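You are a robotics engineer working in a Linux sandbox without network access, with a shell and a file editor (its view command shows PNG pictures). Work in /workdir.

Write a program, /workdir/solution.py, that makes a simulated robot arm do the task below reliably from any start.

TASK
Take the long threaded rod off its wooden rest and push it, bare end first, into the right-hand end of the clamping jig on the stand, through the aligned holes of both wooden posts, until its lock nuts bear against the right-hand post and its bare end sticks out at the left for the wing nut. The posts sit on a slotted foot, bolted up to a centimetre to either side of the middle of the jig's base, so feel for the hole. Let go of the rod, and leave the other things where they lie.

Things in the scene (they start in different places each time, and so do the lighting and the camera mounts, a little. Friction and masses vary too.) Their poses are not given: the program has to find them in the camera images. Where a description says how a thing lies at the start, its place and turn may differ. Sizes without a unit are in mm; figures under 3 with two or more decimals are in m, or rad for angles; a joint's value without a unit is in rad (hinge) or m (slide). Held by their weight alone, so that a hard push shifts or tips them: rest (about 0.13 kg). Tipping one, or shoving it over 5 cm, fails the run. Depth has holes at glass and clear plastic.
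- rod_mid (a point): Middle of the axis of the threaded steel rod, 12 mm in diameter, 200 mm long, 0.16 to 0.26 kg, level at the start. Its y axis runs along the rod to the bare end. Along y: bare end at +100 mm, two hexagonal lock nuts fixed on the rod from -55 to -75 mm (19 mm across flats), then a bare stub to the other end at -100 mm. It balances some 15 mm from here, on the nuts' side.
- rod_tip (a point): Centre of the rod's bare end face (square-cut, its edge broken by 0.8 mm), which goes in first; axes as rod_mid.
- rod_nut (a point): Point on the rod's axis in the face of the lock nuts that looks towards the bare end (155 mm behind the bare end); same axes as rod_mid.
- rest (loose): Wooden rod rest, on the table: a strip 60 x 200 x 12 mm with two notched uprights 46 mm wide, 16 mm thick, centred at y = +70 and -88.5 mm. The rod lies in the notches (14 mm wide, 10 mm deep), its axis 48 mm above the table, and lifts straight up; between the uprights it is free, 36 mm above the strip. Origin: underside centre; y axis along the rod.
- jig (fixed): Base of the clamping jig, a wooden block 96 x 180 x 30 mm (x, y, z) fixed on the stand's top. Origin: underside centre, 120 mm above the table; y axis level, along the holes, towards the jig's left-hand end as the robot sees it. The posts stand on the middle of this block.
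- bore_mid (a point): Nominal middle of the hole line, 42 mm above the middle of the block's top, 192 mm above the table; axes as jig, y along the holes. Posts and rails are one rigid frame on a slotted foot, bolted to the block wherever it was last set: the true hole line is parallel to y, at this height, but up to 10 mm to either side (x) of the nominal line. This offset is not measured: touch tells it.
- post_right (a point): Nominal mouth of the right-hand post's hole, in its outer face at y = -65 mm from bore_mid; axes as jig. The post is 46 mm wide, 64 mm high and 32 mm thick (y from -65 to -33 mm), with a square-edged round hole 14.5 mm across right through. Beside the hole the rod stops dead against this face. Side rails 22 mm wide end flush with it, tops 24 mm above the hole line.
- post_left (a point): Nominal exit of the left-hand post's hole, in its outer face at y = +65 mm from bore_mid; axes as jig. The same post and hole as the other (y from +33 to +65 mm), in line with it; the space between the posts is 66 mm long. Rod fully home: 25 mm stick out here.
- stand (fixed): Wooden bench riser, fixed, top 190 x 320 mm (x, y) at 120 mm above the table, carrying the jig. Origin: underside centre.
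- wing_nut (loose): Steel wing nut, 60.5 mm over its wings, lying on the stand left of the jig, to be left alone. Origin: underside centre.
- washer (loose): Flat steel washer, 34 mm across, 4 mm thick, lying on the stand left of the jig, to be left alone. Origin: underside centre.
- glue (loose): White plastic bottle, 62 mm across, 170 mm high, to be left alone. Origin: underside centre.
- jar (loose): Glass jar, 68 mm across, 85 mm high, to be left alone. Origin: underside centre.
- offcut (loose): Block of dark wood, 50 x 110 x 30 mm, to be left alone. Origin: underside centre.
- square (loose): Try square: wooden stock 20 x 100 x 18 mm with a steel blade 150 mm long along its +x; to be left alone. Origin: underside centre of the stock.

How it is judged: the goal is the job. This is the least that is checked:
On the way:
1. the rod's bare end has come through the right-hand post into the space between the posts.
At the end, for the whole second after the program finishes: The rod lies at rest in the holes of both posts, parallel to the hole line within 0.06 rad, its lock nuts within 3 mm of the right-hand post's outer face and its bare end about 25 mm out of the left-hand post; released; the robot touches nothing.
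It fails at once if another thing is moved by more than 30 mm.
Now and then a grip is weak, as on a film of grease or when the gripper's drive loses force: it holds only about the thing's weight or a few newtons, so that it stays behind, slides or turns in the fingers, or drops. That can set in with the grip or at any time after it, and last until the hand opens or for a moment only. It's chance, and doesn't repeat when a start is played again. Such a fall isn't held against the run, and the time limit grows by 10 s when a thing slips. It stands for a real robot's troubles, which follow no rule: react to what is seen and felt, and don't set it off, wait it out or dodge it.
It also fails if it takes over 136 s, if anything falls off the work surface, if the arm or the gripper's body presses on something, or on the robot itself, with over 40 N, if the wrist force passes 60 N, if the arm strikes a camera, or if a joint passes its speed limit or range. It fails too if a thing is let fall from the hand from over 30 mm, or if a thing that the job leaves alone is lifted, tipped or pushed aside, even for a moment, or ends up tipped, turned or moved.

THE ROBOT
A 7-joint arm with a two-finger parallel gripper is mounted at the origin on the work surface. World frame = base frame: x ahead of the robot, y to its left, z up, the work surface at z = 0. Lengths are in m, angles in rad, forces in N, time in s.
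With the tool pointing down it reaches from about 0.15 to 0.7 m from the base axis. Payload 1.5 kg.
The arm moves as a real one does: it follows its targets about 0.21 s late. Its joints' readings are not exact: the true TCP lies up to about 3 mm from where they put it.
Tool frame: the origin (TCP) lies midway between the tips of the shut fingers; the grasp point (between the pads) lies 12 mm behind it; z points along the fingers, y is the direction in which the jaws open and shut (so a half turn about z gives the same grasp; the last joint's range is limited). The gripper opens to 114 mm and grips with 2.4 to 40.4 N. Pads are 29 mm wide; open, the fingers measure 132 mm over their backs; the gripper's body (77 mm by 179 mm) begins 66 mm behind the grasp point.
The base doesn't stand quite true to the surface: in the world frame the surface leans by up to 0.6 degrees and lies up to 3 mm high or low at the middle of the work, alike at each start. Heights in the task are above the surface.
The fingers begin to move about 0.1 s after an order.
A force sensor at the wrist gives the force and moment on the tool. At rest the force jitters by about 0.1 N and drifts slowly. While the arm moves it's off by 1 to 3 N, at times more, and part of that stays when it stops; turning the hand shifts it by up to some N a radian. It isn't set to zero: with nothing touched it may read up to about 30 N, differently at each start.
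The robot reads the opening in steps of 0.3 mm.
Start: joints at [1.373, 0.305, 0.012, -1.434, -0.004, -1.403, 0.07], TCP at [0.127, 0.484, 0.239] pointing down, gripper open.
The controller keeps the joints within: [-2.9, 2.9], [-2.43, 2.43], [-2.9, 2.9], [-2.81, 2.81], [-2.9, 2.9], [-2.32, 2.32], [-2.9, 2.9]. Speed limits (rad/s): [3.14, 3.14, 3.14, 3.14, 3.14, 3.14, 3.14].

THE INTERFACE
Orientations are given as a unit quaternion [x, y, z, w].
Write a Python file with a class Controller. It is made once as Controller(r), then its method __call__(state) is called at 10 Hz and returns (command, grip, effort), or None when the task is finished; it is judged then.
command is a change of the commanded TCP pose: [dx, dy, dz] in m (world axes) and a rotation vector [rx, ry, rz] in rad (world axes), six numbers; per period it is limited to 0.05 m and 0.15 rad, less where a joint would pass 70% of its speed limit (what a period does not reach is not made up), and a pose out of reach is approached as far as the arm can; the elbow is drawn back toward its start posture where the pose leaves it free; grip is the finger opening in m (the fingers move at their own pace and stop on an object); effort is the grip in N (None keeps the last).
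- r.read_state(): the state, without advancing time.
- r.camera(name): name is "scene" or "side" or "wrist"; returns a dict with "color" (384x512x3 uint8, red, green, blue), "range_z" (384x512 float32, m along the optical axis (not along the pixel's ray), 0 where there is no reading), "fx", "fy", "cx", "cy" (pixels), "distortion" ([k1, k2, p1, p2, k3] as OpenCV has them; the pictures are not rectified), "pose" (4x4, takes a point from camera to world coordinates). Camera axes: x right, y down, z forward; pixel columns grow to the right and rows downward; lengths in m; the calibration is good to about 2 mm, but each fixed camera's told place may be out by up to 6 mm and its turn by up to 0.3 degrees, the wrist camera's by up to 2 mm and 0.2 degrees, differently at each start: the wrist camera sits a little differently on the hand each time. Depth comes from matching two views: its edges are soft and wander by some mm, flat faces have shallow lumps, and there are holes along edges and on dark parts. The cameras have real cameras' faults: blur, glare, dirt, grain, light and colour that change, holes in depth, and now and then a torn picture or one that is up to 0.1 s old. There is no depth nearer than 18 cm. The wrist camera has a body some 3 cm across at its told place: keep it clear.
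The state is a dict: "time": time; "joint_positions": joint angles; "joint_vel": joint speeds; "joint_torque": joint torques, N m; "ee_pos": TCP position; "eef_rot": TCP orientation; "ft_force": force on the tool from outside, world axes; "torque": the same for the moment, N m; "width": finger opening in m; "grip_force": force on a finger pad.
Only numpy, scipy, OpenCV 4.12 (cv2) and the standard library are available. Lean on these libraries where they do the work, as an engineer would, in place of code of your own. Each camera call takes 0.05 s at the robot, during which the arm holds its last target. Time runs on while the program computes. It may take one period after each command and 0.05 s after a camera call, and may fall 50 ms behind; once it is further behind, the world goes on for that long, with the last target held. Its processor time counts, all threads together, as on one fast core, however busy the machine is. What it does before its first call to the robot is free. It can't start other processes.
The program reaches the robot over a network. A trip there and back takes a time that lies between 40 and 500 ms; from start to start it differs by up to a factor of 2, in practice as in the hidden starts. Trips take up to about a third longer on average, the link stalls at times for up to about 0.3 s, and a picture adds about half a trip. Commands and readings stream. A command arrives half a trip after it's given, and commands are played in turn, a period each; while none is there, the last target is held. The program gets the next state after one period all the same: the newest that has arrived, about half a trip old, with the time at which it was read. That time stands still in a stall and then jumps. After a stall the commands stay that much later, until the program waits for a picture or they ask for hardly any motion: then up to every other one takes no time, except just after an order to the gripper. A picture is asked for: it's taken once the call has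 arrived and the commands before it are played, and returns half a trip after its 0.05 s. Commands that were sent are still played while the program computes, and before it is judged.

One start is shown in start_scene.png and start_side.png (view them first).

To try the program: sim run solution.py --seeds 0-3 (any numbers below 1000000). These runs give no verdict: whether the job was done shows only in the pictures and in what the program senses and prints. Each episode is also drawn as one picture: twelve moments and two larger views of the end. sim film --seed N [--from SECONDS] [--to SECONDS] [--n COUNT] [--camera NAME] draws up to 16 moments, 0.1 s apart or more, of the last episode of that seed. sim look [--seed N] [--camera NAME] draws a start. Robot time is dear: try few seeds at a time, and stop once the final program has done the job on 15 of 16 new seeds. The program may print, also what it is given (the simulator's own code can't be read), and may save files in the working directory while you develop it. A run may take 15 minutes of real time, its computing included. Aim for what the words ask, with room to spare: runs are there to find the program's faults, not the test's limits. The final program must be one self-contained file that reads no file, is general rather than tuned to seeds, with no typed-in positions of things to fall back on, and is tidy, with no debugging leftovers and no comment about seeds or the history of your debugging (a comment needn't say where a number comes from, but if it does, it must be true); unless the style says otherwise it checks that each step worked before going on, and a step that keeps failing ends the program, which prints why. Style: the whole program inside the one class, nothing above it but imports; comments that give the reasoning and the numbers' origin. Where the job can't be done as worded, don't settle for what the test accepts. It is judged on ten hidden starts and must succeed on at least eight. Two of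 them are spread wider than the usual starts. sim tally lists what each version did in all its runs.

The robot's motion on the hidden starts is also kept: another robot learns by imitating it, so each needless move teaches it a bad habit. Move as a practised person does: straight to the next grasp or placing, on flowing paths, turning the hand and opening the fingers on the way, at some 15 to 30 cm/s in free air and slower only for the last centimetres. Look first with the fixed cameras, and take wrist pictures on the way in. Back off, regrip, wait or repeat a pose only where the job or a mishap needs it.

View /workdir/start_scene.png

View /workdir/start_side.png

```bash
cd /workdir; ls -la; sim --help; sim run --help; sim look --help; sim film --help; nproc; python3 -c "import cv2,scipy,numpy;print(cv2.__version__,scipy.__version__,numpy.__version__)"; python3 -c "import matplotlib"
```

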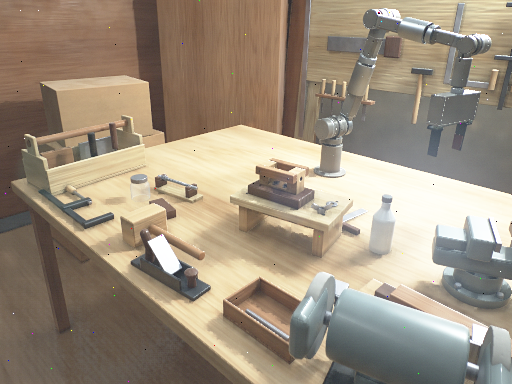

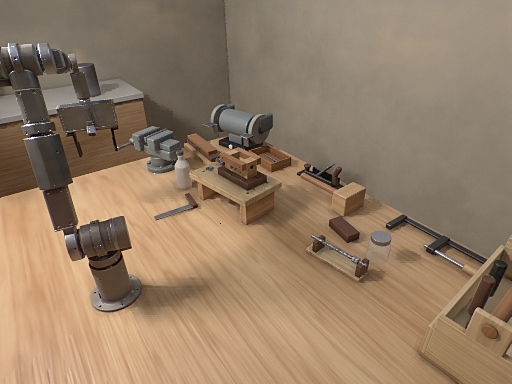

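```text
total 584
drwxr-xr-x  3 agent agent   4096 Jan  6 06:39 .
drwxr-xr-x 23 root  root    4096 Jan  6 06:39 ..
drwxr-xr-x  2 agent agent   4096 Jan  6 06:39 pics
-rw-r--r--  1 agent agent 308276 Jan  1  1970 start_scene.png
-rw-r--r--  1 agent agent 271174 Jan  1  1970 start_side.png
usage: sim [-h] {run,look,film,tally} ...

positional arguments:
  {run,look,film,tally}

options:
  -h, --help            show this help message and exit
usage: sim run [-h] [--seeds SEEDS] [--film] program

positional arguments:
  program

options:
  -h, --help     show this help message and exit
  --seeds SEEDS
  --film
usage: sim look [-h] [--seed SEED] [--camera CAMERA]

options:
  -h, --help       show this help message and exit
  --seed SEED
  --camera CAMERA
usage: sim film [-h] [--seed SEED] [--from START] [--to STOP] [--n N]
                [--camera CAMERA]

options:
  -h, --help       show this help message and exit
  --seed SEED
  --from START
  --to STOP
  --n N
  --camera CAMERA
4
4.12.0 1.16.1 2.3.5
Traceback (most recent call last):
  File "<string>", line 1, in <module>
    import matplotlib
ModuleNotFoundError: No module named 'matplotlib'
```

```bash
cd /workdir; mkdir -p data; cat > cap.py <<'E'
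import numpy as np, pickle, time, os
class Controller:
    def __init__(s,r):
        s.r=r; s.n=0
    def __call__(s,st):
        d={'state':st}
        for c in ('scene','side','wrist','scene','side'):
            d.setdefault(c,[]).append(s.r.camera(c)); print(c,s.r.read_state()['time'])
        k=len([f for f in os.listdir('/workdir/data') if f.startswith('cap')])
        name='/workdir/data/cap_%d_%d.pkl'%(k,int(abs(d['scene'][0]['pose'][0,3])*1e6))
        pickle.dump(d,open(name,'wb')); print(name)
        print(st)
        for c in ('scene','side','wrist'):
            print({k:v for k,v in d[c][0].items() if k not in('color','range_z')})
        return None
E
sim run cap.py --seeds 0-5; ls data pics
```

```text
seed 0: ran (4.96 s)
  peaks (forces smoothed over 0.04 s; joint_speed as a share of its limit): {'wrist_N': 0.28, 'joint_speed': 0.0}
  printed:
    scene 0.5083
    side 1.2583
    wrist 2.0333
    scene 2.675
    side 3.45
    /workdir/data/cap_3_1386055.pkl
    {'time': 0.0, 'joint_positions': array([ 1.37451007e+00,  3.04902563e-01,  1.44924222e-02, -1.43876512e+00,
           -4.58237205e-04, -1.40115840e+00,  6.90793073e-02]), 'joint_vel': array([-0.00178065, -0.00050166, -0.00115795,  0.00082476, -0.00101996,
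           -0.00057317, -0.00382253]), 'joint_torque': array([-1.18388178e-01, -1.99459907e+01, -6.31724268e-01,  8.27498776e+00,
           -4.19461730e-01, -2.57958726e-01,  8.65815114e-03]), 'ee_pos': array([0.12326447, 0.48325539, 0.23652697]), 'eef_rot': array([ 7.90192040e-01,  6.12854122e-01, -2.49300681e-03, -3.87872285e-04]), 'ft_force': array([  7.16019244,  14.03511434, -23.52624495]), 'torque': array([ 0.36438466, -0.44355364, -0.15541986]), 'grip_force': 0.0, 'width': 0.11416299999999999}
    {'fx': 391.672, 'fy': 391.672, 'cx': 253.02800000000002, 'cy': 173.652, 'distortion': array([0., 0., 0., 0., 0.]), 'pose': array([[-0.68047   ,  0.2907299 , -0.67263416,  1.38605566],
           [ 0.7326639 ,  0.28598751, -0.61758785,  0.84454321],
           [ 0.01281371, -0.91306477, -0.40761322,  0.64652146],
           [ 0.        ,  0.        ,  0.        ,  1.        ]])}
    {'fx': 345.69066666666663, 'fy': 345.25333333333333, 'cx': 259.22266666666667, 'cy': 191.72933333333333, 'distortion': array([-0.0562 ,  0.06441,  0.0006 ,  0.00081, -0.02084]), 'pose': array([[ 0.81943758, -0.28900135,  0.49497501, -0.05316784],
           [-0.57315727, -0.41855381,  0.70448807, -0.80694963],
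           [ 0.00357567, -0.86098253, -0.50862195,  0.73671417],
           [ 0.        ,  0.        ,  0.        ,  1.        ]])}
    {'fx': 345.92, 'fy': 345.76, 'cx': 256.3, 'cy': 191.82, 'distortion': array([-0.028 ,  0.0185,  0.    ,  0.    ,  0.    ]), 'pose': array([[ 0.96844578, -0.24018153, -0.06652518,  0.13787844],
           [-0.24919415, -0.93734813, -0.24347641,  0.55338389],
           [-0.00387872,  0.25237139, -0.96762267,  0.40137597],
           [ 0.        ,  0.        ,  0.        ,  1.        ]])}
seed 1: ran (4.13 s)
  peaks (forces smoothed over 0.04 s; joint_speed as a share of its limit): {'wrist_N': 0.28, 'joint_speed': 0.0}
  printed:
    scene 0.375
    side 0.9667
    wrist 1.5083
    scene 2.1083
    side 2.6667
    /workdir/data/cap_0_1388721.pkl
    {'time': 0.0, 'joint_positions': array([ 1.37452315e+00,  3.04914558e-01,  1.44741689e-02, -1.43877814e+00,
           -4.54539828e-04, -1.40112378e+00,  6.90534367e-02]), 'joint_vel': array([-0.00151329,  0.00017733,  0.00233026,  0.00240644, -0.00079045,
           -0.00196097, -0.00329873]), 'joint_torque': array([-1.17744595e-01, -1.99412018e+01, -6.29422082e-01,  8.28068838e+00,
           -4.15195862e-01, -2.56119463e-01,  8.58317026e-03]), 'ee_pos': array([0.12326619, 0.48326047, 0.23651654]), 'eef_rot': array([ 7.90185658e-01,  6.12862365e-01, -2.48889429e-03, -3.90457652e-04]), 'ft_force': array([  2.16554601, -13.18527875,  -6.06130438]), 'torque': array([-0.15178244,  0.03419455, -0.14311929]), 'grip_force': 0.0, 'width': 0.11416299999999999}
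    {'fx': 391.672, 'fy': 391.672, 'cx': 253.02800000000002, 'cy': 173.652, 'distortion': array([0., 0., 0., 0., 0.]), 'pose': array([[-0.66592402,  0.28598137, -0.6890282 ,  1.38872195],
           [ 0.74593115,  0.26946694, -0.60907658,  0.82322442],
           [ 0.01148576, -0.91956632, -0.39276692,  0.60808502],
           [ 0.        ,  0.        ,  0.        ,  1.        ]])}
    {'fx': 345.69066666666663, 'fy': 345.25333333333333, 'cx': 259.22266666666667, 'cy': 191.72933333333333, 'distortion': array([-0.0562 ,  0.06441,  0.0006 ,  0.00081, -0.02084]), 'pose': array([[ 0.80853358, -0.32442323,  0.49094094, -0.05355336],
           [-0.58781901, -0.40665457,  0.69935748, -0.79265642],
           [-0.02724444, -0.85403842, -0.51949602,  0.75116926],
           [ 0.        ,  0.        ,  0.        ,  1.        ]])}
    {'fx': 345.92, 'fy': 345.76, 'cx': 256.3, 'cy': 191.82, 'distortion': array([-0.028 ,  0.0185,  0.    ,  0.    ,  0.    ]), 'pose': array([[ 0.96844107, -0.2402108 , -0.06648808,  0.13789762],
           [-0.24921316, -0.93734046, -0.24348647,  0.55337732],
           [-0.00383389,  0.25237201, -0.96762269,  0.40137818],
           [ 0.        ,  0.        ,  0.        ,  1.        ]])}
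seed 2: ran (3.88 s)
  peaks (forces smoothed over 0.04 s; joint_speed as a share of its limit): {'wrist_N': 0.28, 'joint_speed': 0.0}
  printed:
    scene 0.375
    side 0.8667
    wrist 1.3833
    scene 1.9
    side 2.425
    /workdir/data/cap_2_1405316.pkl
    {'time': 0.0, 'joint_positions': array([ 1.37454077e+00,  3.04915006e-01,  1.44825870e-02, -1.43876634e+00,
           -4.68779943e-04, -1.40111328e+00,  6.90621595e-02]), 'joint_vel': array([ 0.0011874 ,  0.00090681,  0.00145191, -0.00050814, -0.00101615,
           -0.00289386, -0.00386389]), 'joint_torque': array([-1.18474571e-01, -1.99455975e+01, -6.36579433e-01,  8.27493553e+00,
           -4.18149767e-01, -2.57633712e-01,  3.47822710e-03]), 'ee_pos': array([0.12325985, 0.48327109, 0.23652087]), 'eef_rot': array([ 7.90179765e-01,  6.12870010e-01, -2.47690321e-03, -3.93417599e-04]), 'ft_force': array([ -0.53290635,  -5.18457646, -20.13774462]), 'torque': array([ 0.14987396,  0.28931393, -0.07960621]), 'grip_force': 0.0, 'width': 0.11416299999999999}
    {'fx': 391.672, 'fy': 391.672, 'cx': 253.02800000000002, 'cy': 173.652, 'distortion': array([0., 0., 0., 0., 0.]), 'pose': array([[-0.67815356,  0.30536226, -0.6684771 ,  1.4053168 ],
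           [ 0.73466528,  0.25772097, -0.62757217,  0.85073538],
           [-0.01935629, -0.91669722, -0.39911344,  0.63224214],
           [ 0.        ,  0.        ,  0.        ,  1.        ]])}
    {'fx': 345.69066666666663, 'fy': 345.25333333333333, 'cx': 259.22266666666667, 'cy': 191.72933333333333, 'distortion': array([-0.0562 ,  0.06441,  0.0006 ,  0.00081, -0.02084]), 'pose': array([[ 0.8070142 , -0.30979976,  0.50274466, -0.05720786],
           [-0.59049773, -0.43252019,  0.68135066, -0.78877901],
           [ 0.00636495, -0.84672923, -0.53198599,  0.77294778],
           [ 0.        ,  0.        ,  0.        ,  1.        ]])}
    {'fx': 345.92, 'fy': 345.76, 'cx': 256.3, 'cy': 191.82, 'distortion': array([-0.028 ,  0.0185,  0.    ,  0.    ,  0.    ]), 'pose': array([[ 0.96844785, -0.24016963, -0.06653806,  0.1378703 ],
           [-0.24918584, -0.93735312, -0.24346571,  0.55338921],
           [-0.00389659,  0.25236418, -0.96762448,  0.40137371],
           [ 0.        ,  0.        ,  0.        ,  1.        ]])}
seed 3: ran (4.49 s)
  peaks (forces smoothed over 0.04 s; joint_speed as a share of its limit): {'wrist_N': 0.28, 'joint_speed': 0.0}
  printed:
    scene 0.4333
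    side 1.125
    wrist 1.7417
    scene 2.3833
    side 3.0083
    /workdir/data/cap_1_1404544.pkl
    {'time': 0.0, 'joint_positions': array([ 1.37452808e+00,  3.04912651e-01,  1.44695141e-02, -1.43876782e+00,
           -4.36923920e-04, -1.40113068e+00,  6.90662867e-02]), 'joint_vel': array([ 2.33037883e-04,  1.26765251e-03, -4.57427649e-06, -8.24523435e-05,
           -1.90194063e-03, -4.46121813e-03, -4.10232034e-03]), 'joint_torque': array([-1.13612616e-01, -1.99435525e+01, -6.34079214e-01,  8.27056208e+00,
           -4.18274269e-01, -2.54854130e-01,  9.58262868e-03]), 'ee_pos': array([0.12326071, 0.48326284, 0.2365208 ]), 'eef_rot': array([ 7.90190362e-01,  6.12856282e-01, -2.49222327e-03, -3.98150929e-04]), 'ft_force': array([ 6.56542541, -0.14214419,  0.38705162]), 'torque': array([-0.00106895, -0.08853782, -0.05289701]), 'grip_force': 0.0, 'width': 0.11416299999999999}
    {'fx': 391.672, 'fy': 391.672, 'cx': 253.02800000000002, 'cy': 173.652, 'distortion': array([0., 0., 0., 0., 0.]), 'pose': array([[-0.67625693,  0.29800381, -0.67369896,  1.40454479],
           [ 0.73665712,  0.26911194, -0.62041523,  0.83529154],
           [-0.00358567, -0.91584523, -0.40151545,  0.63348141],
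           [ 0.        ,  0.        ,  0.        ,  1.        ]])}
    {'fx': 345.69066666666663, 'fy': 345.25333333333333, 'cx': 259.22266666666667, 'cy': 191.72933333333333, 'distortion': array([-0.0562 ,  0.06441,  0.0006 ,  0.00081, -0.02084]), 'pose': array([[ 0.80857649, -0.29380868,  0.50978477, -0.07361889],
           [-0.58833917, -0.41522914,  0.69386006, -0.78309716],
           [ 0.00781538, -0.86096529, -0.50860367,  0.73753641],
           [ 0.        ,  0.        ,  0.        ,  1.        ]])}
    {'fx': 345.92, 'fy': 345.76, 'cx': 256.3, 'cy': 191.82, 'distortion': array([-0.028 ,  0.0185,  0.    ,  0.    ,  0.    ]), 'pose': array([[ 0.96844346, -0.24019633, -0.06650563,  0.13788785],
           [-0.24920353, -0.93734573, -0.24347604,  0.55338267],
           [-0.00385672,  0.25236621, -0.96762411,  0.40137671],
           [ 0.        ,  0.        ,  0.        ,  1.        ]])}
seed 4: ran (5.58 s)
  peaks (forces smoothed over 0.04 s; joint_speed as a share of its limit): {'wrist_N': 0.28, 'joint_speed': 0.0}
  printed:
    scene 0.5917
    side 1.4083
    wrist 2.175
    scene 3.1083
    side 3.9667
    /workdir/data/cap_5_1402115.pkl
    {'time': 0.0, 'joint_positions': array([ 1.37452624e+00,  3.04915109e-01,  1.44788910e-02, -1.43875733e+00,
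           -4.51809545e-04, -1.40113157e+00,  6.90378836e-02]), 'joint_vel': array([-0.00048095, -0.00055636, -0.00048313,  0.00125596, -0.00120072,
           -0.00371501, -0.00410706]), 'joint_torque': array([-1.16756001e-01, -1.99494731e+01, -6.35829224e-01,  8.27581375e+00,
           -4.20452787e-01, -2.51329257e-01,  2.31812305e-03]), 'ee_pos': array([0.12326281, 0.4832672 , 0.23652367]), 'eef_rot': array([ 7.90178725e-01,  6.12871315e-01, -2.48560200e-03, -3.96162183e-04]), 'ft_force': array([-16.20860114,  -1.25036305,  -4.96338092]), 'torque': array([ 0.02442083,  0.50668133, -0.17335048]), 'grip_force': 0.0, 'width': 0.11416299999999999}
    {'fx': 391.672, 'fy': 391.672, 'cx': 253.02800000000002, 'cy': 173.652, 'distortion': array([0., 0., 0., 0., 0.]), 'pose': array([[-0.6663869 ,  0.2909691 , -0.68648778,  1.40211505],
           [ 0.7455978 ,  0.25569939, -0.61538747,  0.86037523],
           [-0.00352423, -0.92192993, -0.38734065,  0.63319183],
           [ 0.        ,  0.        ,  0.        ,  1.        ]])}
    {'fx': 345.69066666666663, 'fy': 345.25333333333333, 'cx': 259.22266666666667, 'cy': 191.72933333333333, 'distortion': array([-0.0562 ,  0.06441,  0.0006 ,  0.00081, -0.02084]), 'pose': array([[ 0.83881667, -0.28937825,  0.46113645, -0.03787221],
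           [-0.54439873, -0.4395089 ,  0.7144662 , -0.81983536],
           [-0.00407741, -0.85034825, -0.52620454,  0.76559307],
           [ 0.        ,  0.        ,  0.        ,  1.        ]])}
    {'fx': 345.92, 'fy': 345.76, 'cx': 256.3, 'cy': 191.82, 'distortion': array([-0.028 ,  0.0185,  0.    ,  0.    ,  0.    ]), 'pose': array([[ 0.96844323, -0.24019712, -0.06650599,  0.13788933],
           [-0.2492044 , -0.93734484, -0.24347857,  0.55338033],
           [-0.0038562 ,  0.25236875, -0.96762345,  0.40137625],
           [ 0.        ,  0.        ,  0.        ,  1.        ]])}
seed 5: ran (5.04 s)
  peaks (forces smoothed over 0.04 s; joint_speed as a share of its limit): {'wrist_N': 0.28, 'joint_speed': 0.0}
  printed:
    scene 0.5417
    side 1.3
    wrist 1.9833
    scene 2.7583
    side 3.425
    /workdir/data/cap_4_1392340.pkl
    {'time': 0.0, 'joint_positions': array([ 1.37452906e+00,  3.04901231e-01,  1.44754876e-02, -1.43878778e+00,
           -4.49323152e-04, -1.40114801e+00,  6.90339194e-02]), 'joint_vel': array([-0.00084909, -0.00136514,  0.00091221,  0.00079626, -0.00109604,
           -0.00565471, -0.0051671 ]), 'joint_torque': array([-1.14758574e-01, -1.99506363e+01, -6.31440146e-01,  8.26835779e+00,
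           -4.21316950e-01, -2.58823021e-01,  1.06124181e-02]), 'ee_pos': array([0.12325896, 0.48324999, 0.23651948]), 'eef_rot': array([ 7.90177707e-01,  6.12872581e-01, -2.49833715e-03, -3.85628807e-04]), 'ft_force': array([  3.3253507 , -16.54945512,  -3.19482849]), 'torque': array([-0.96782201, -0.32425772,  0.68559834]), 'grip_force': 0.0, 'width': 0.11416299999999999}
    {'fx': 391.672, 'fy': 391.672, 'cx': 253.02800000000002, 'cy': 173.652, 'distortion': array([0., 0., 0., 0., 0.]), 'pose': array([[-0.6915616 ,  0.26622467, -0.67146629,  1.39234048],
           [ 0.72184523,  0.28833235, -0.6291295 ,  0.83237336],
           [ 0.02611566, -0.91977654, -0.39157258,  0.63234412],
           [ 0.        ,  0.        ,  0.        ,  1.        ]])}
    {'fx': 345.69066666666663, 'fy': 345.25333333333333, 'cx': 259.22266666666667, 'cy': 191.72933333333333, 'distortion': array([-0.0562 ,  0.06441,  0.0006 ,  0.00081, -0.02084]), 'pose': array([[ 0.80420443, -0.31848673,  0.50181813, -0.07051013],
           [-0.59372205, -0.39159256,  0.7029576 , -0.79598094],
           [-0.02737442, -0.86326211, -0.50401307,  0.75666229],
           [ 0.        ,  0.        ,  0.        ,  1.        ]])}
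    {'fx': 345.92, 'fy': 345.76, 'cx': 256.3, 'cy': 191.82, 'distortion': array([-0.028 ,  0.0185,  0.    ,  0.    ,  0.    ]), 'pose': array([[ 0.96844181, -0.24020786, -0.066488  ,  0.13789487],
           [-0.24921023, -0.93734452, -0.24347382,  0.55338298],
           [-0.00383784,  0.25235972, -0.96762588,  0.40137699],
           [ 0.        ,  0.        ,  0.        ,  1.        ]])}
6 run
data:
cap_0_1388721.pkl
cap_1_1404544.pkl
cap_2_1405316.pkl
cap_3_1386055.pkl
cap_4_1392340.pkl
cap_5_1402115.pkl

pics:
```

```bash
cd /workdir; ls pics; cat > util.py <<'E'
import numpy as np, cv2, pickle, glob
def cloud(c):
    h,w=c['range_z'].shape
    K=np.array([[c['fx'],0,c['cx']],[0,c['fy'],c['cy']],[0,0,1]])
    u,v=np.meshgrid(np.arange(w),np.arange(h))
    n=cv2.undistortPoints(np.stack([u,v],-1).reshape(-1,1,2).astype(np.float64),K,c['distortion']).reshape(h,w,2)
    z=c['range_z']; P=np.dstack([n*z[...,None],z])
    return P@c['pose'][:3,:3].T+c['pose'][:3,3], z>0
def top(P,C,x0,x1,y0,y1,res,zmax=0.26,rad=1):
    m=(P[:,0]>x0)&(P[:,0]<x1)&(P[:,1]>y0)&(P[:,1]<y1)&(P[:,2]<zmax)
    P=P[m];C=C[m];o=np.argsort(P[:,2]);P=P[o];C=C[o]
    H,W=int((x1-x0)/res)+1,int((y1-y0)/res)+1
    a=np.zeros((H,W,3),np.uint8);b=a.copy()
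    zc=cv2.applyColorMap(np.clip(P[:,2]/zmax*255,0,255).astype(np.uint8)[:,None],cv2.COLORMAP_TURBO)[:,0]
    for p,c,z in zip(P,C,zc):
        q=(int((y1-p[1])/res),int((x1-p[0])/res))
        cv2.circle(a,q,rad,tuple(int(k) for k in c[::-1]),-1);cv2.circle(b,q,rad,tuple(int(k) for k in z),-1)
    return a,b
E
cat > v.py <<'E'
from util import *
rows=[];ims=[]
for f in sorted(glob.glob('data/cap*')):
    d=pickle.load(open(f,'rb'));r=[]
    for c in('scene','side'):
        P,ok=cloud(d[c][0]);a,b=top(P[ok],d[c][0]['color'][ok],0.1,0.8,-0.6,0.4,0.002)
        r+=[b]
    ims.append(np.hstack([d[c][0]['color'][...,::-1] for c in('scene','side','wrist')]))
    rows.append(np.hstack(r))
cv2.imwrite('pics/a.png',np.vstack([np.hstack(rows[i:i+2]) for i in(0,2,4)]))
cv2.imwrite('pics/b.png',np.vstack(ims[:4]))
E
python3 v.py
```

View /workdir/pics/a.png

View /workdir/pics/b.png

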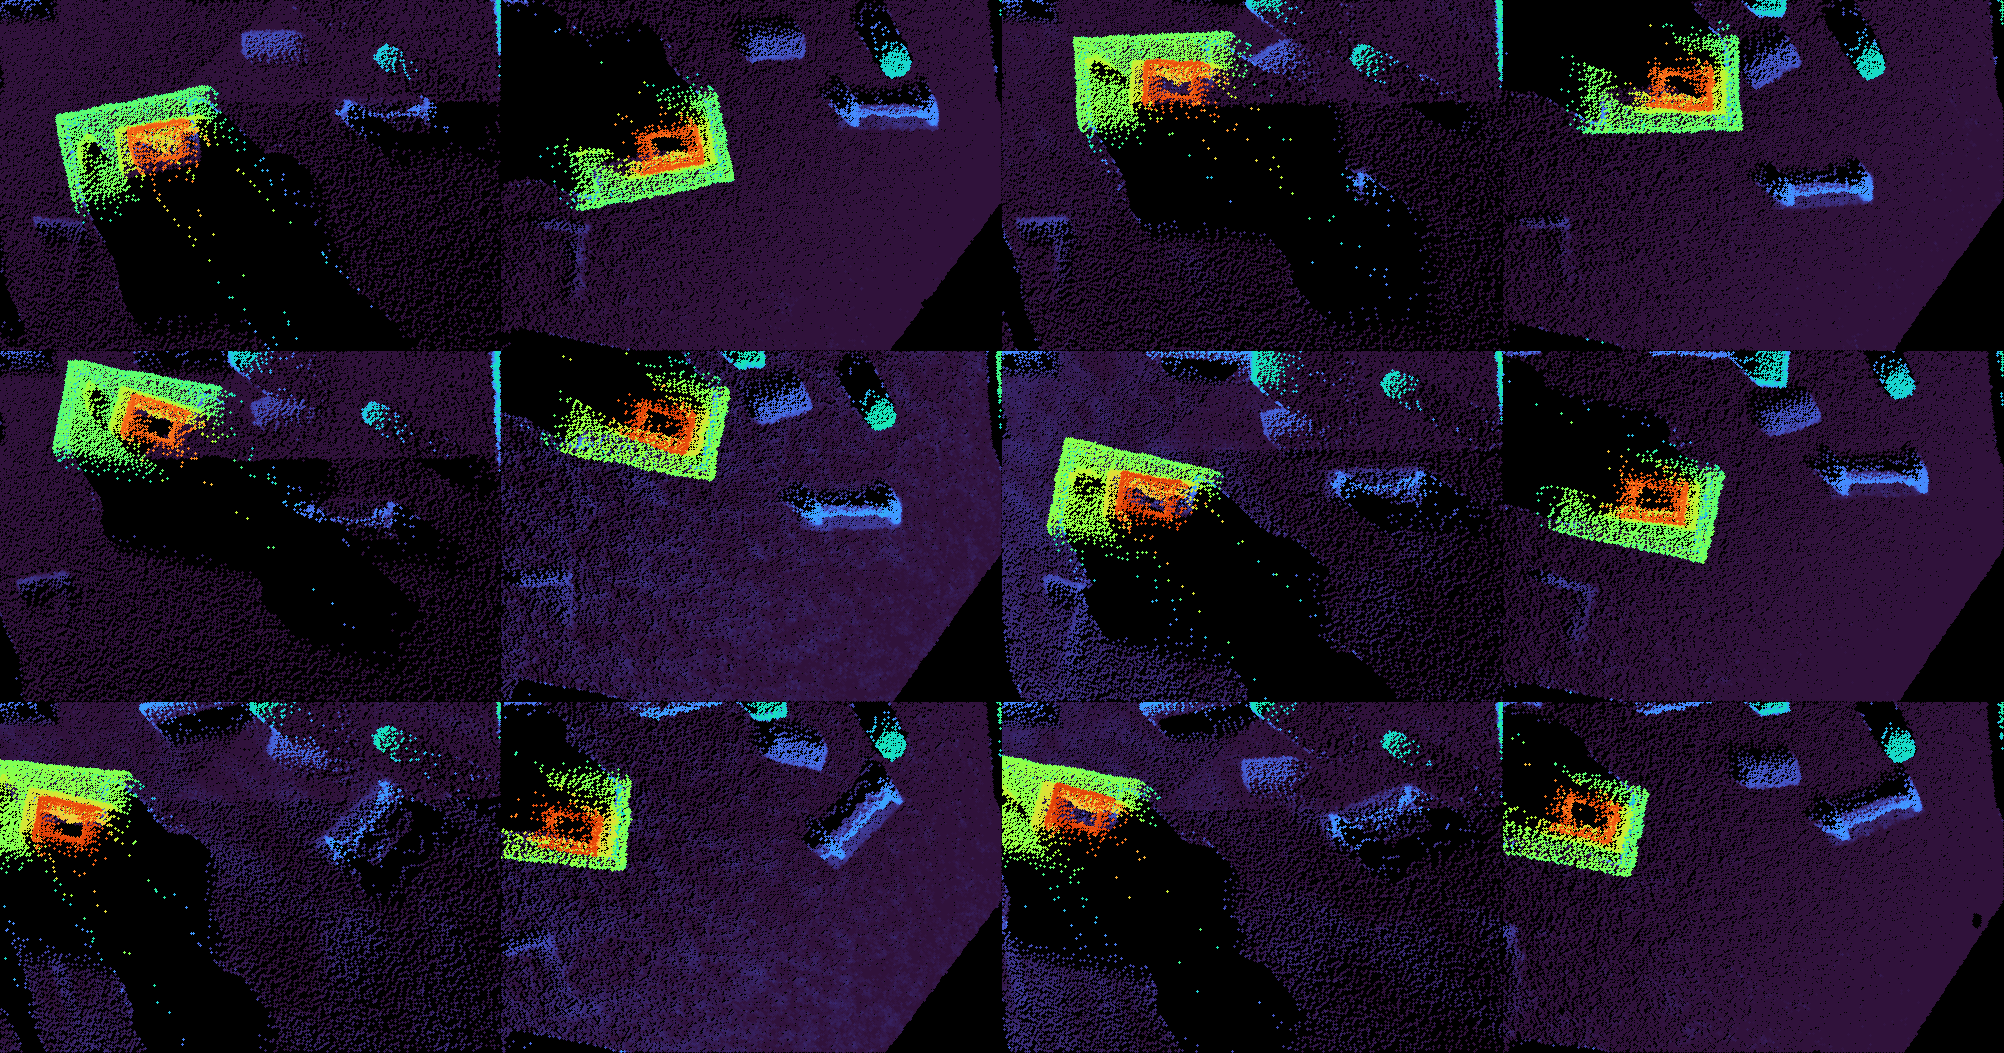

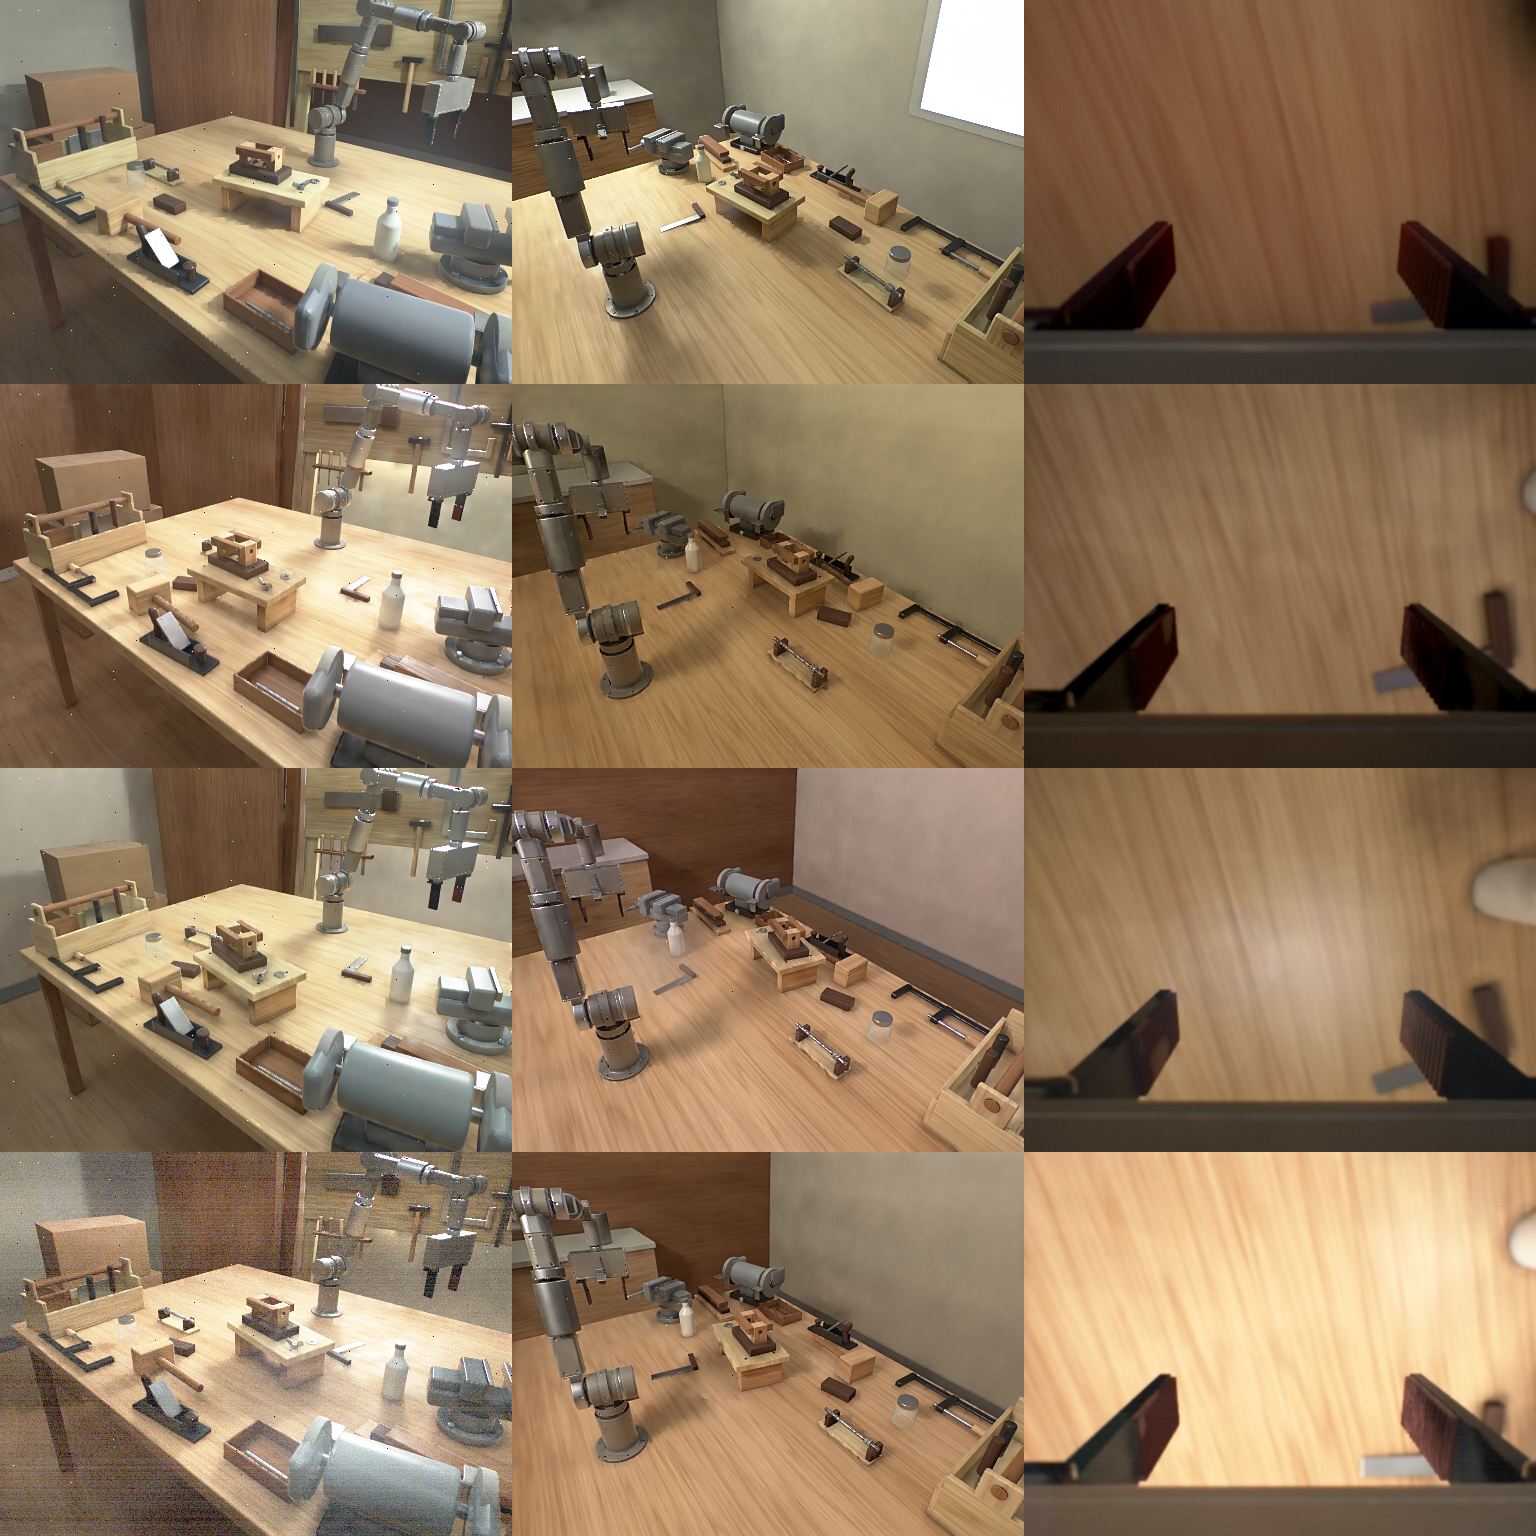

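```bash
cd /workdir; cat > coarse.py <<'E'
from util import *
import time
def level(P):
    r=np.hypot(P[:,0],P[:,1]); Q=P[(r<0.8)&(r>0.15)&(P[:,0]>0)&(abs(P[:,2])<0.03)][::5]
    A=np.c_[Q[:,:2],np.ones(len(Q))];k=np.ones(len(Q),bool)
    for tol in(0.012,0.006,0.004,0.004):
        c=np.linalg.lstsq(A[k],Q[k,2],rcond=None)[0];k=abs(A@c-Q[:,2])<tol
    return c
RES=0.005;X0,Y0,NX,NY=-0.2,-0.9,220,360
def hmap(P):
    i=((P[:,0]-X0)/RES).astype(int);j=((P[:,1]-Y0)/RES).astype(int)
    k=(i>=0)&(i<NX)&(j>=0)&(j<NY)&(P[:,2]<0.26)
    H=np.full((NX,NY),-1.,np.float32);np.maximum.at(H,(i[k],j[k]),P[k,2]);return H
def search(layers,yaws,n):
    g=(np.arange(-n,n+1))*RES;gx,gy=np.meshgrid(g,g,indexing='ij');best=[]
    X,Y=np.meshgrid(X0+(np.arange(NX)+.5)*RES,Y0+(np.arange(NY)+.5)*RES,indexing='ij')
    far=(np.hypot(X,Y)>0.8)|(np.hypot(X,Y)<0.18)
    for a in yaws:
        x=gx*np.cos(a)+gy*np.sin(a);y=-gx*np.sin(a)+gy*np.cos(a)
        S=sum(cv2.filter2D(m.astype(np.float32),-1,f(x,y).astype(np.float32),borderType=cv2.BORDER_CONSTANT) for m,f in layers)
        S[far]=-1e9
        k=np.unravel_index(S.argmax(),S.shape);best.append((S[k],X[k],Y[k],a))
    return max(best)
box=lambda x,y,a,b:(abs(x)<=a)&(abs(y)<=b)
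if __name__=='__main__':
  for f in sorted(glob.glob('data/cap*')):
    d=pickle.load(open(f,'rb'));Ps=[];t=time.process_time()
    for c in('scene','side'):
        P,ok=cloud(d[c][0]);P=P[ok];pl=level(P);P[:,2]-=P[:,:2]@pl[:2]+pl[2];Ps.append(P);print(c,pl.round(4),round(pl@[.45,0,1],4),end=' ')
    H=hmap(np.vstack(Ps))
    j=search([((H>0.2)&(H<0.228),lambda x,y:1.*box(x,y,.045,.065)-1.*(~box(x,y,.055,.075)&box(x,y,.09,.11))),
              ((H>0.11)&(H<0.13),lambda x,y:0.3*(~box(x,y,.05,.09)&box(x,y,.095,.12)))],np.radians(np.arange(-88,90,4)),30)
    H=hmap(Ps[1])
    r=search([((H>0.036)&(H<0.064),lambda x,y:1.*box(x,y,.01,.1)-0.7*(~box(x,y,.028,.11)&box(x,y,.05,.135))),
              ((H>0.07),lambda x,y:-1.*box(x,y,.04,.12)),
              ((H>-0.5)&(H<0.02),lambda x,y:-1.*box(x,y,.005,.095))],np.radians(np.arange(-88,90,4)),30)
    print('\n',np.round(j,3),np.round(r,3),time.process_time()-t)
E
python3 coarse.py
python3 - <<'E'
from util import *
ims=[]
for f in sorted(glob.glob('/workdir/data/cap*'))[:3]:
    d=pickle.load(open(f,'rb'))
    ims.append(np.hstack([cv2.resize(d['scene'][0]['color'][120:240,190:350,::-1],None,fx=4,fy=4,interpolation=cv2.INTER_CUBIC),cv2.resize(d['side'][0]['color'][140:260,180:340,::-1],None,fx=4,fy=4,interpolation=cv2.INTER_CUBIC),cv2.resize(d['side'][0]['color'][220:340,240:400,::-1],None,fx=4,fy=4,interpolation=cv2.INTER_CUBIC)]))
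cv2.imwrite('/workdir/pics/a.png',np.vstack(ims))
E
```

View /workdir/pics/a.png

```text
scene [-0.0019  0.006  -0.0067] -0.0076 side [-0.0055  0.0021 -0.0018] -0.0043 
 [6.152e+02 5.080e-01 7.300e-02 2.090e-01] [129.9     0.577  -0.373   0.   ] 1.3803841440000002
scene [-0.0008  0.0011 -0.0007] -0.0011 side [-0.0027 -0.0025 -0.0035] -0.0047 
 [6.55e+02 6.33e-01 4.70e-02 0.00e+00] [113.      0.423  -0.238   0.   ] 1.54700114
scene [-0.0032  0.0077 -0.0066] -0.008 side [0.002  0.0044 0.0013] 0.0022 
 [ 6.047e+02  6.530e-01  8.300e-02 -2.790e-01] [130.6     0.478  -0.298   0.   ] 1.4761267739999995
scene [-0.0077  0.006   0.007 ] 0.0035 side [-0.0076  0.0056 -0.0012] -0.0047 
 [5.946e+02 5.020e-01 1.020e-01 0.000e+00] [126.8     0.542  -0.348   0.   ] 1.42729542
scene [-0.0055  0.001   0.0048] 0.0024 side [-0.003   0.0051  0.003 ] 0.0016 
 [5.51e+02 5.52e-01 2.67e-01 0.00e+00] [104.2     0.558  -0.318   0.768] 1.364426184
scene [-0.0055  0.0047  0.0055] 0.003 side [-0.005   0.0057 -0.0009] -0.0032 
 [ 5.812e+02  5.720e-01  2.430e-01 -2.790e-01] [109.2     0.577  -0.342   0.349] 1.2854929519999994
```

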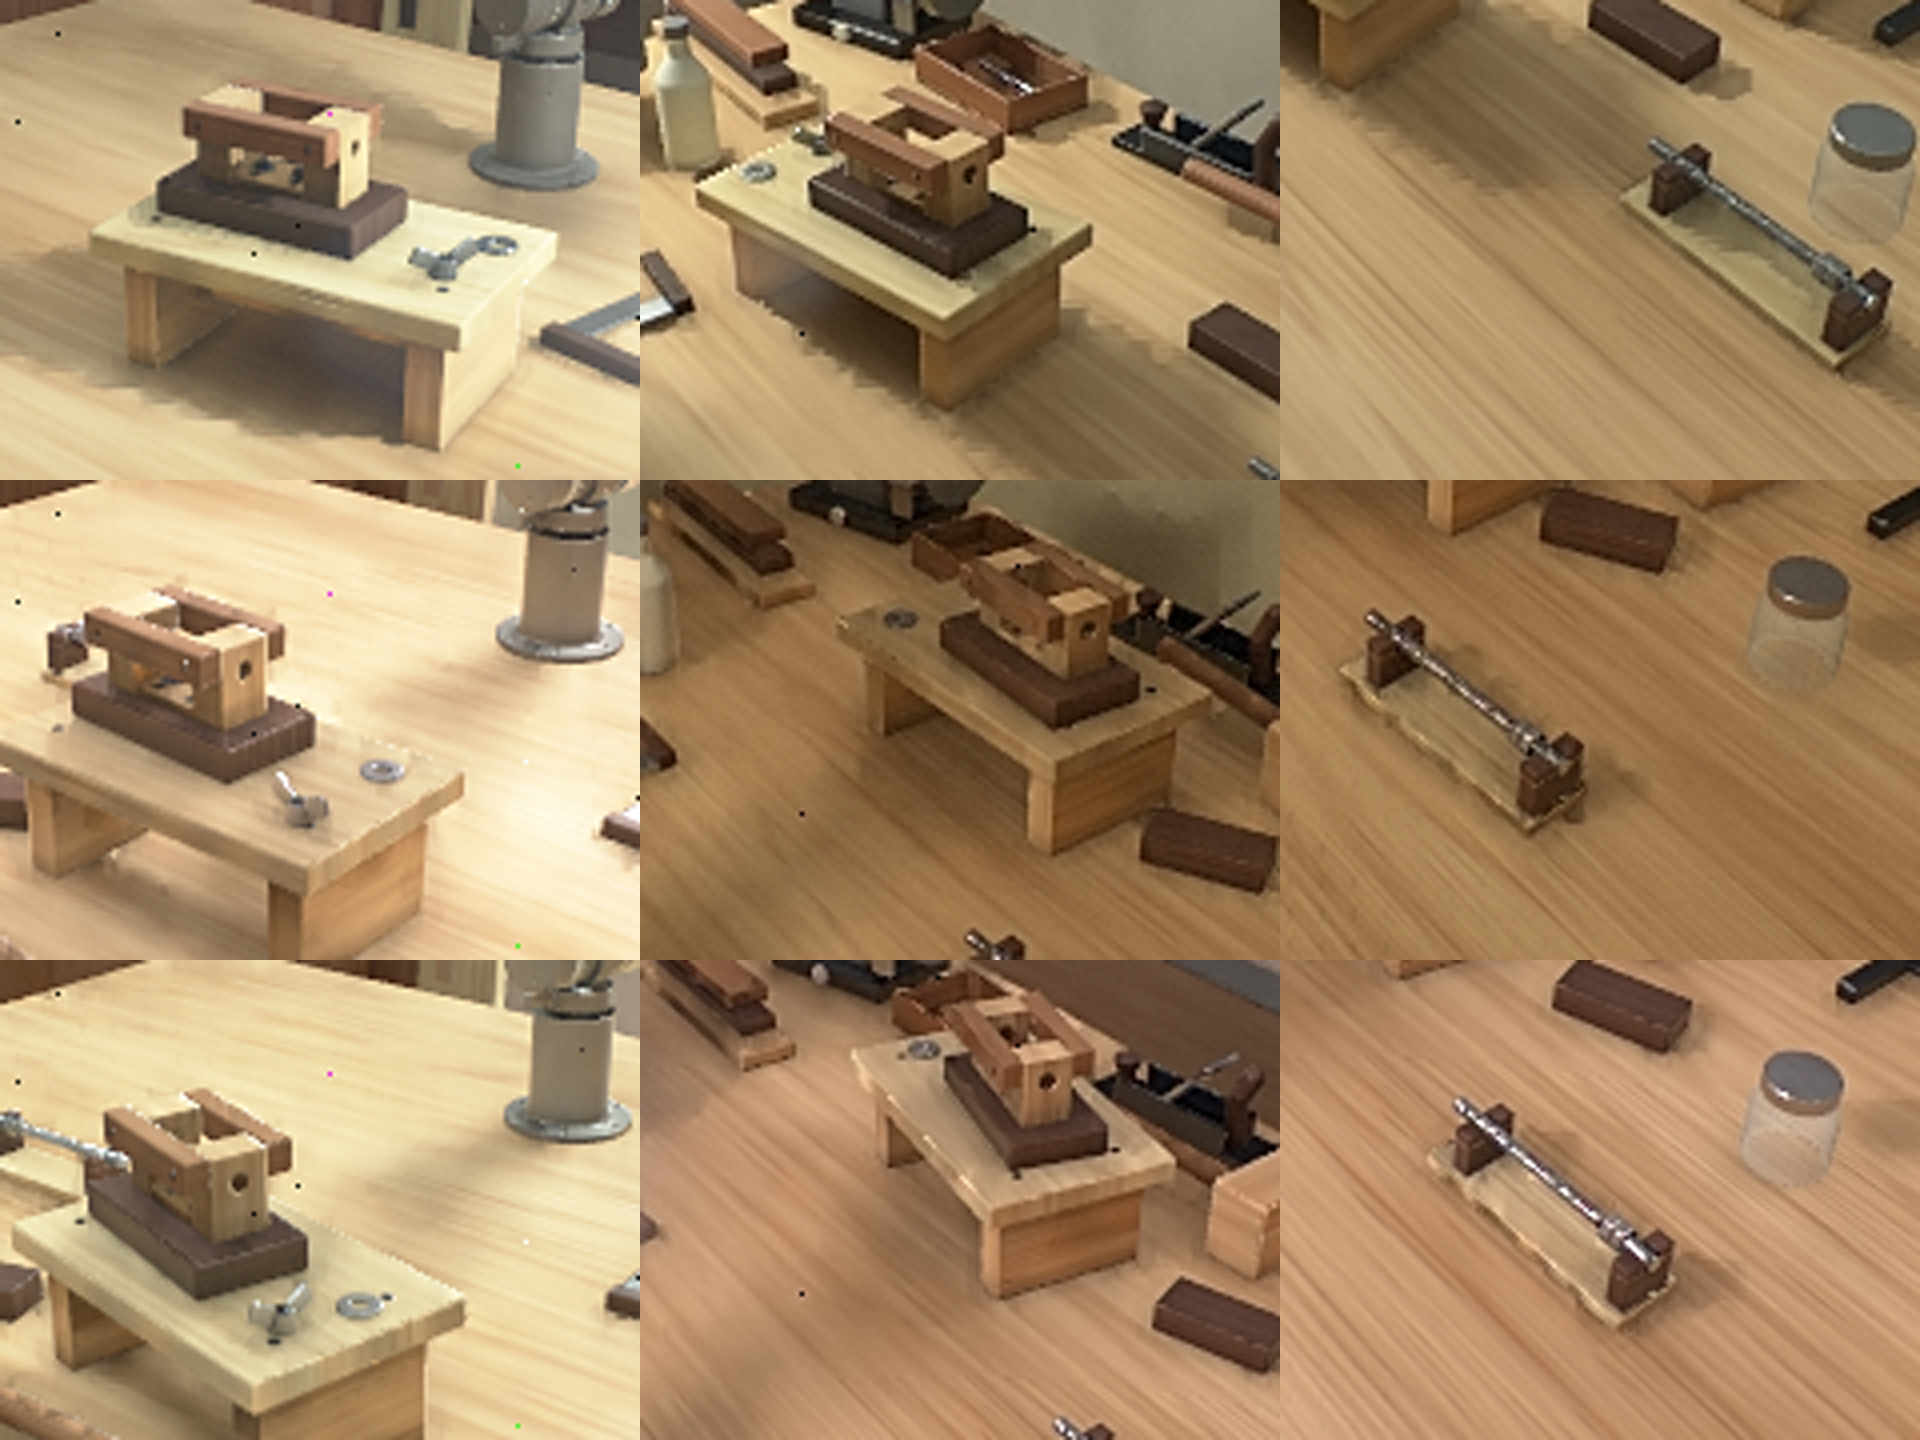

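```bash
cd /workdir; cat > ex1.py <<'E'
import sys; sys.path.insert(0,'/workdir')
import numpy as np, pickle
from scipy.spatial.transform import Rotation as Rot
from coarse import *
box=lambda x,y,a,b:np.clip((a-abs(x))/RES+.5,0,1)*np.clip((b-abs(y))/RES+.5,0,1)
class Controller:
    def __init__(s,r):
        s.r=r; s.g=s.run(); s.log=[]; s.pics=[]; s.grip=0.114
    def __call__(s,st):
        s.st=st
        try: c=next(s.g)
        except StopIteration:
            pickle.dump((s.log,s.pics),open('/workdir/data/ex1_%d.pkl'%int(s.pics[0][1]['pose'][0,3]*1e6),'wb')); return None
        s.log.append((st,s.p.copy(),s.R.as_quat()))
        return c,s.grip,40
    def pic(s,n,tag):
        c=s.r.camera(n); s.pics.append((tag,c,s.r.read_state())); return c
    def move(s,p,yaw,T,arc=0):
        p0=s.p.copy();y0=s.yaw;n=int(T*10)
        for i in range(1,n+1):
            t=i/n;u=t*t*(3-2*t);q=p0+(p-p0)*u+np.array([0,0,arc*4*u*(1-u)])
            s.yaw=y0+(yaw-y0)*u;R=Rot.from_euler('xz',[np.pi,s.yaw])
            c=np.r_[q-s.p,(R*s.R.inv()).as_rotvec()];s.p=q;s.R=R;yield c
    def wait(s,n):
        for i in range(n): yield np.zeros(6)
    def run(s):
        s.p=s.st['ee_pos'].copy();s.R=Rot.from_quat(s.st['eef_rot']);m=s.R.as_matrix();s.yaw=np.arctan2(m[1,0],m[0,0])
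        Ps=[]
        for n in('scene','side'):
            P,ok=cloud(s.pic(n,n));P=P[ok];pl=level(P);P[:,2]-=P[:,:2]@pl[:2]+pl[2];Ps.append(P)
        H=hmap(np.vstack(Ps))
        j=search([((H>0.2)&(H<0.228),lambda x,y:2.*box(x,y,.048,.068)-box(x,y,.09,.11)),
              ((H>0.11)&(H<0.13),lambda x,y:0.3*(box(x,y,.095,.12)-box(x,y,.05,.09)))],np.radians(np.arange(-48,50,4)),30)
        H=hmap(Ps[1])
        r=search([((H>0.036)&(H<0.064),lambda x,y:1.*box(x,y,.01,.1)-0.7*(box(x,y,.05,.135)-box(x,y,.028,.11))),
              ((H>0.07),lambda x,y:-1.*box(x,y,.04,.12)),
              ((H>-0.5)&(H<0.02),lambda x,y:-1.*box(x,y,.005,.095))],np.radians(np.arange(-88,90,4)),30)
        print(j,r); s.pics.append(('coarse',j,r))
        yield from s.move(np.array([j[1],j[2],0.29]),j[3]-np.pi/2,3.5,0.04)
        s.pic('wrist','jig0'); yield from s.wait(5); s.pic('wrist','jig1'); s.pic('wrist','jig2')
        yield from s.move(np.array([r[1],r[2],0.15]),r[3]-np.pi/2,2.5,0.05)
        s.pic('wrist','rod0'); yield from s.wait(5); s.pic('wrist','rod1')
        s.grip=0.012; yield from s.wait(15); s.pic('wrist','shut')
E
sim run ex1.py --seeds 0-5; ls pics data
```

```text
seed 0: ran (16.69 s, 0.8 s of it while the program computed)
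  peaks (forces smoothed over 0.04 s; joint_speed as a share of its limit): {'wrist_N': 1.04, 'joint_speed': 0.24}
  printed:
    (np.float32(595.23334), np.float64(0.5025), np.float64(0.10249999999999992), np.float64(-0.13962634015954636)) (np.float32(109.72), np.float64(0.5425), np.float64(-0.34750000000000003), np.float64(0.0))
seed 1: ran (15.2 s, 0.76 s of it while the program computed)
  peaks (forces smoothed over 0.04 s; joint_speed as a share of its limit): {'wrist_N': 0.87, 'joint_speed': 0.18}
  printed:
    (np.float32(617.30725), np.float64(0.5075000000000001), np.float64(0.07250000000000001), np.float64(0.20943951023931956)) (np.float32(106.36), np.float64(0.5774999999999999), np.float64(-0.37250000000000005), np.float64(0.0))
seed 2: ran (14.92 s, 0.71 s of it while the program computed)
  peaks (forces smoothed over 0.04 s; joint_speed as a share of its limit): {'wrist_N': 0.8, 'joint_speed': 0.25}
  printed:
    (np.float32(606.6302), np.float64(0.6525000000000001), np.float64(0.08250000000000002), np.float64(-0.2792526803190927)) (np.float32(115.34716), np.float64(0.4775), np.float64(-0.3025), np.float64(0.06981317007977318))
seed 3: ran (15.81 s, 0.62 s of it while the program computed)
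  peaks (forces smoothed over 0.04 s; joint_speed as a share of its limit): {'wrist_N': 1.14, 'joint_speed': 0.2}
  printed:
    (np.float32(589.42505), np.float64(0.6325000000000001), np.float64(0.04749999999999999), np.float64(0.0)) (np.float32(104.03629), np.float64(0.41750000000000004), np.float64(-0.23750000000000004), np.float64(0.06981317007977318))
seed 4: ran (17.42 s, 0.88 s of it while the program computed)
  peaks (forces smoothed over 0.04 s; joint_speed as a share of its limit): {'wrist_N': 1.64, 'joint_speed': 0.31}
  printed:
    (np.float32(576.3906), np.float64(0.5774999999999999), np.float64(0.24250000000000005), np.float64(-0.2792526803190927)) (np.float32(107.35733), np.float64(0.5774999999999999), np.float64(-0.3425), np.float64(0.3490658503988659))
seed 5: ran (16.44 s, 0.68 s of it while the program computed)
  peaks (forces smoothed over 0.04 s; joint_speed as a share of its limit): {'wrist_N': 0.68, 'joint_speed': 0.38}
  printed:
    (np.float32(534.0065), np.float64(0.5525), np.float64(0.26749999999999996), np.float64(-0.20943951023931956)) (np.float32(98.3946), np.float64(0.5575000000000001), np.float64(-0.3175), np.float64(0.767944870877505))
seed 0 drawn, picture: /workdir/pics/film_12_0.png
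seed 1 drawn, picture: /workdir/pics/film_12_1.png
seed 2 drawn, picture: /workdir/pics/film_12_2.png
seed 3 drawn, picture: /workdir/pics/film_12_3.png
seed 4 drawn, picture: /workdir/pics/film_12_4.png
seed 5 drawn, picture: /workdir/pics/film_12_5.png
6 run
data:
cap_0_1388721.pkl
cap_1_1404544.pkl
cap_2_1405316.pkl
cap_3_1386055.pkl
cap_4_1392340.pkl
cap_5_1402115.pkl
ex1_1386055.pkl
ex1_1388721.pkl
ex1_1392340.pkl
ex1_1402115.pkl
ex1_1404544.pkl
ex1_1405316.pkl

pics:
a.png
b.png
film_12_0.png
film_12_1.png
film_12_2.png
film_12_3.png
film_12_4.png
film_12_5.png
```

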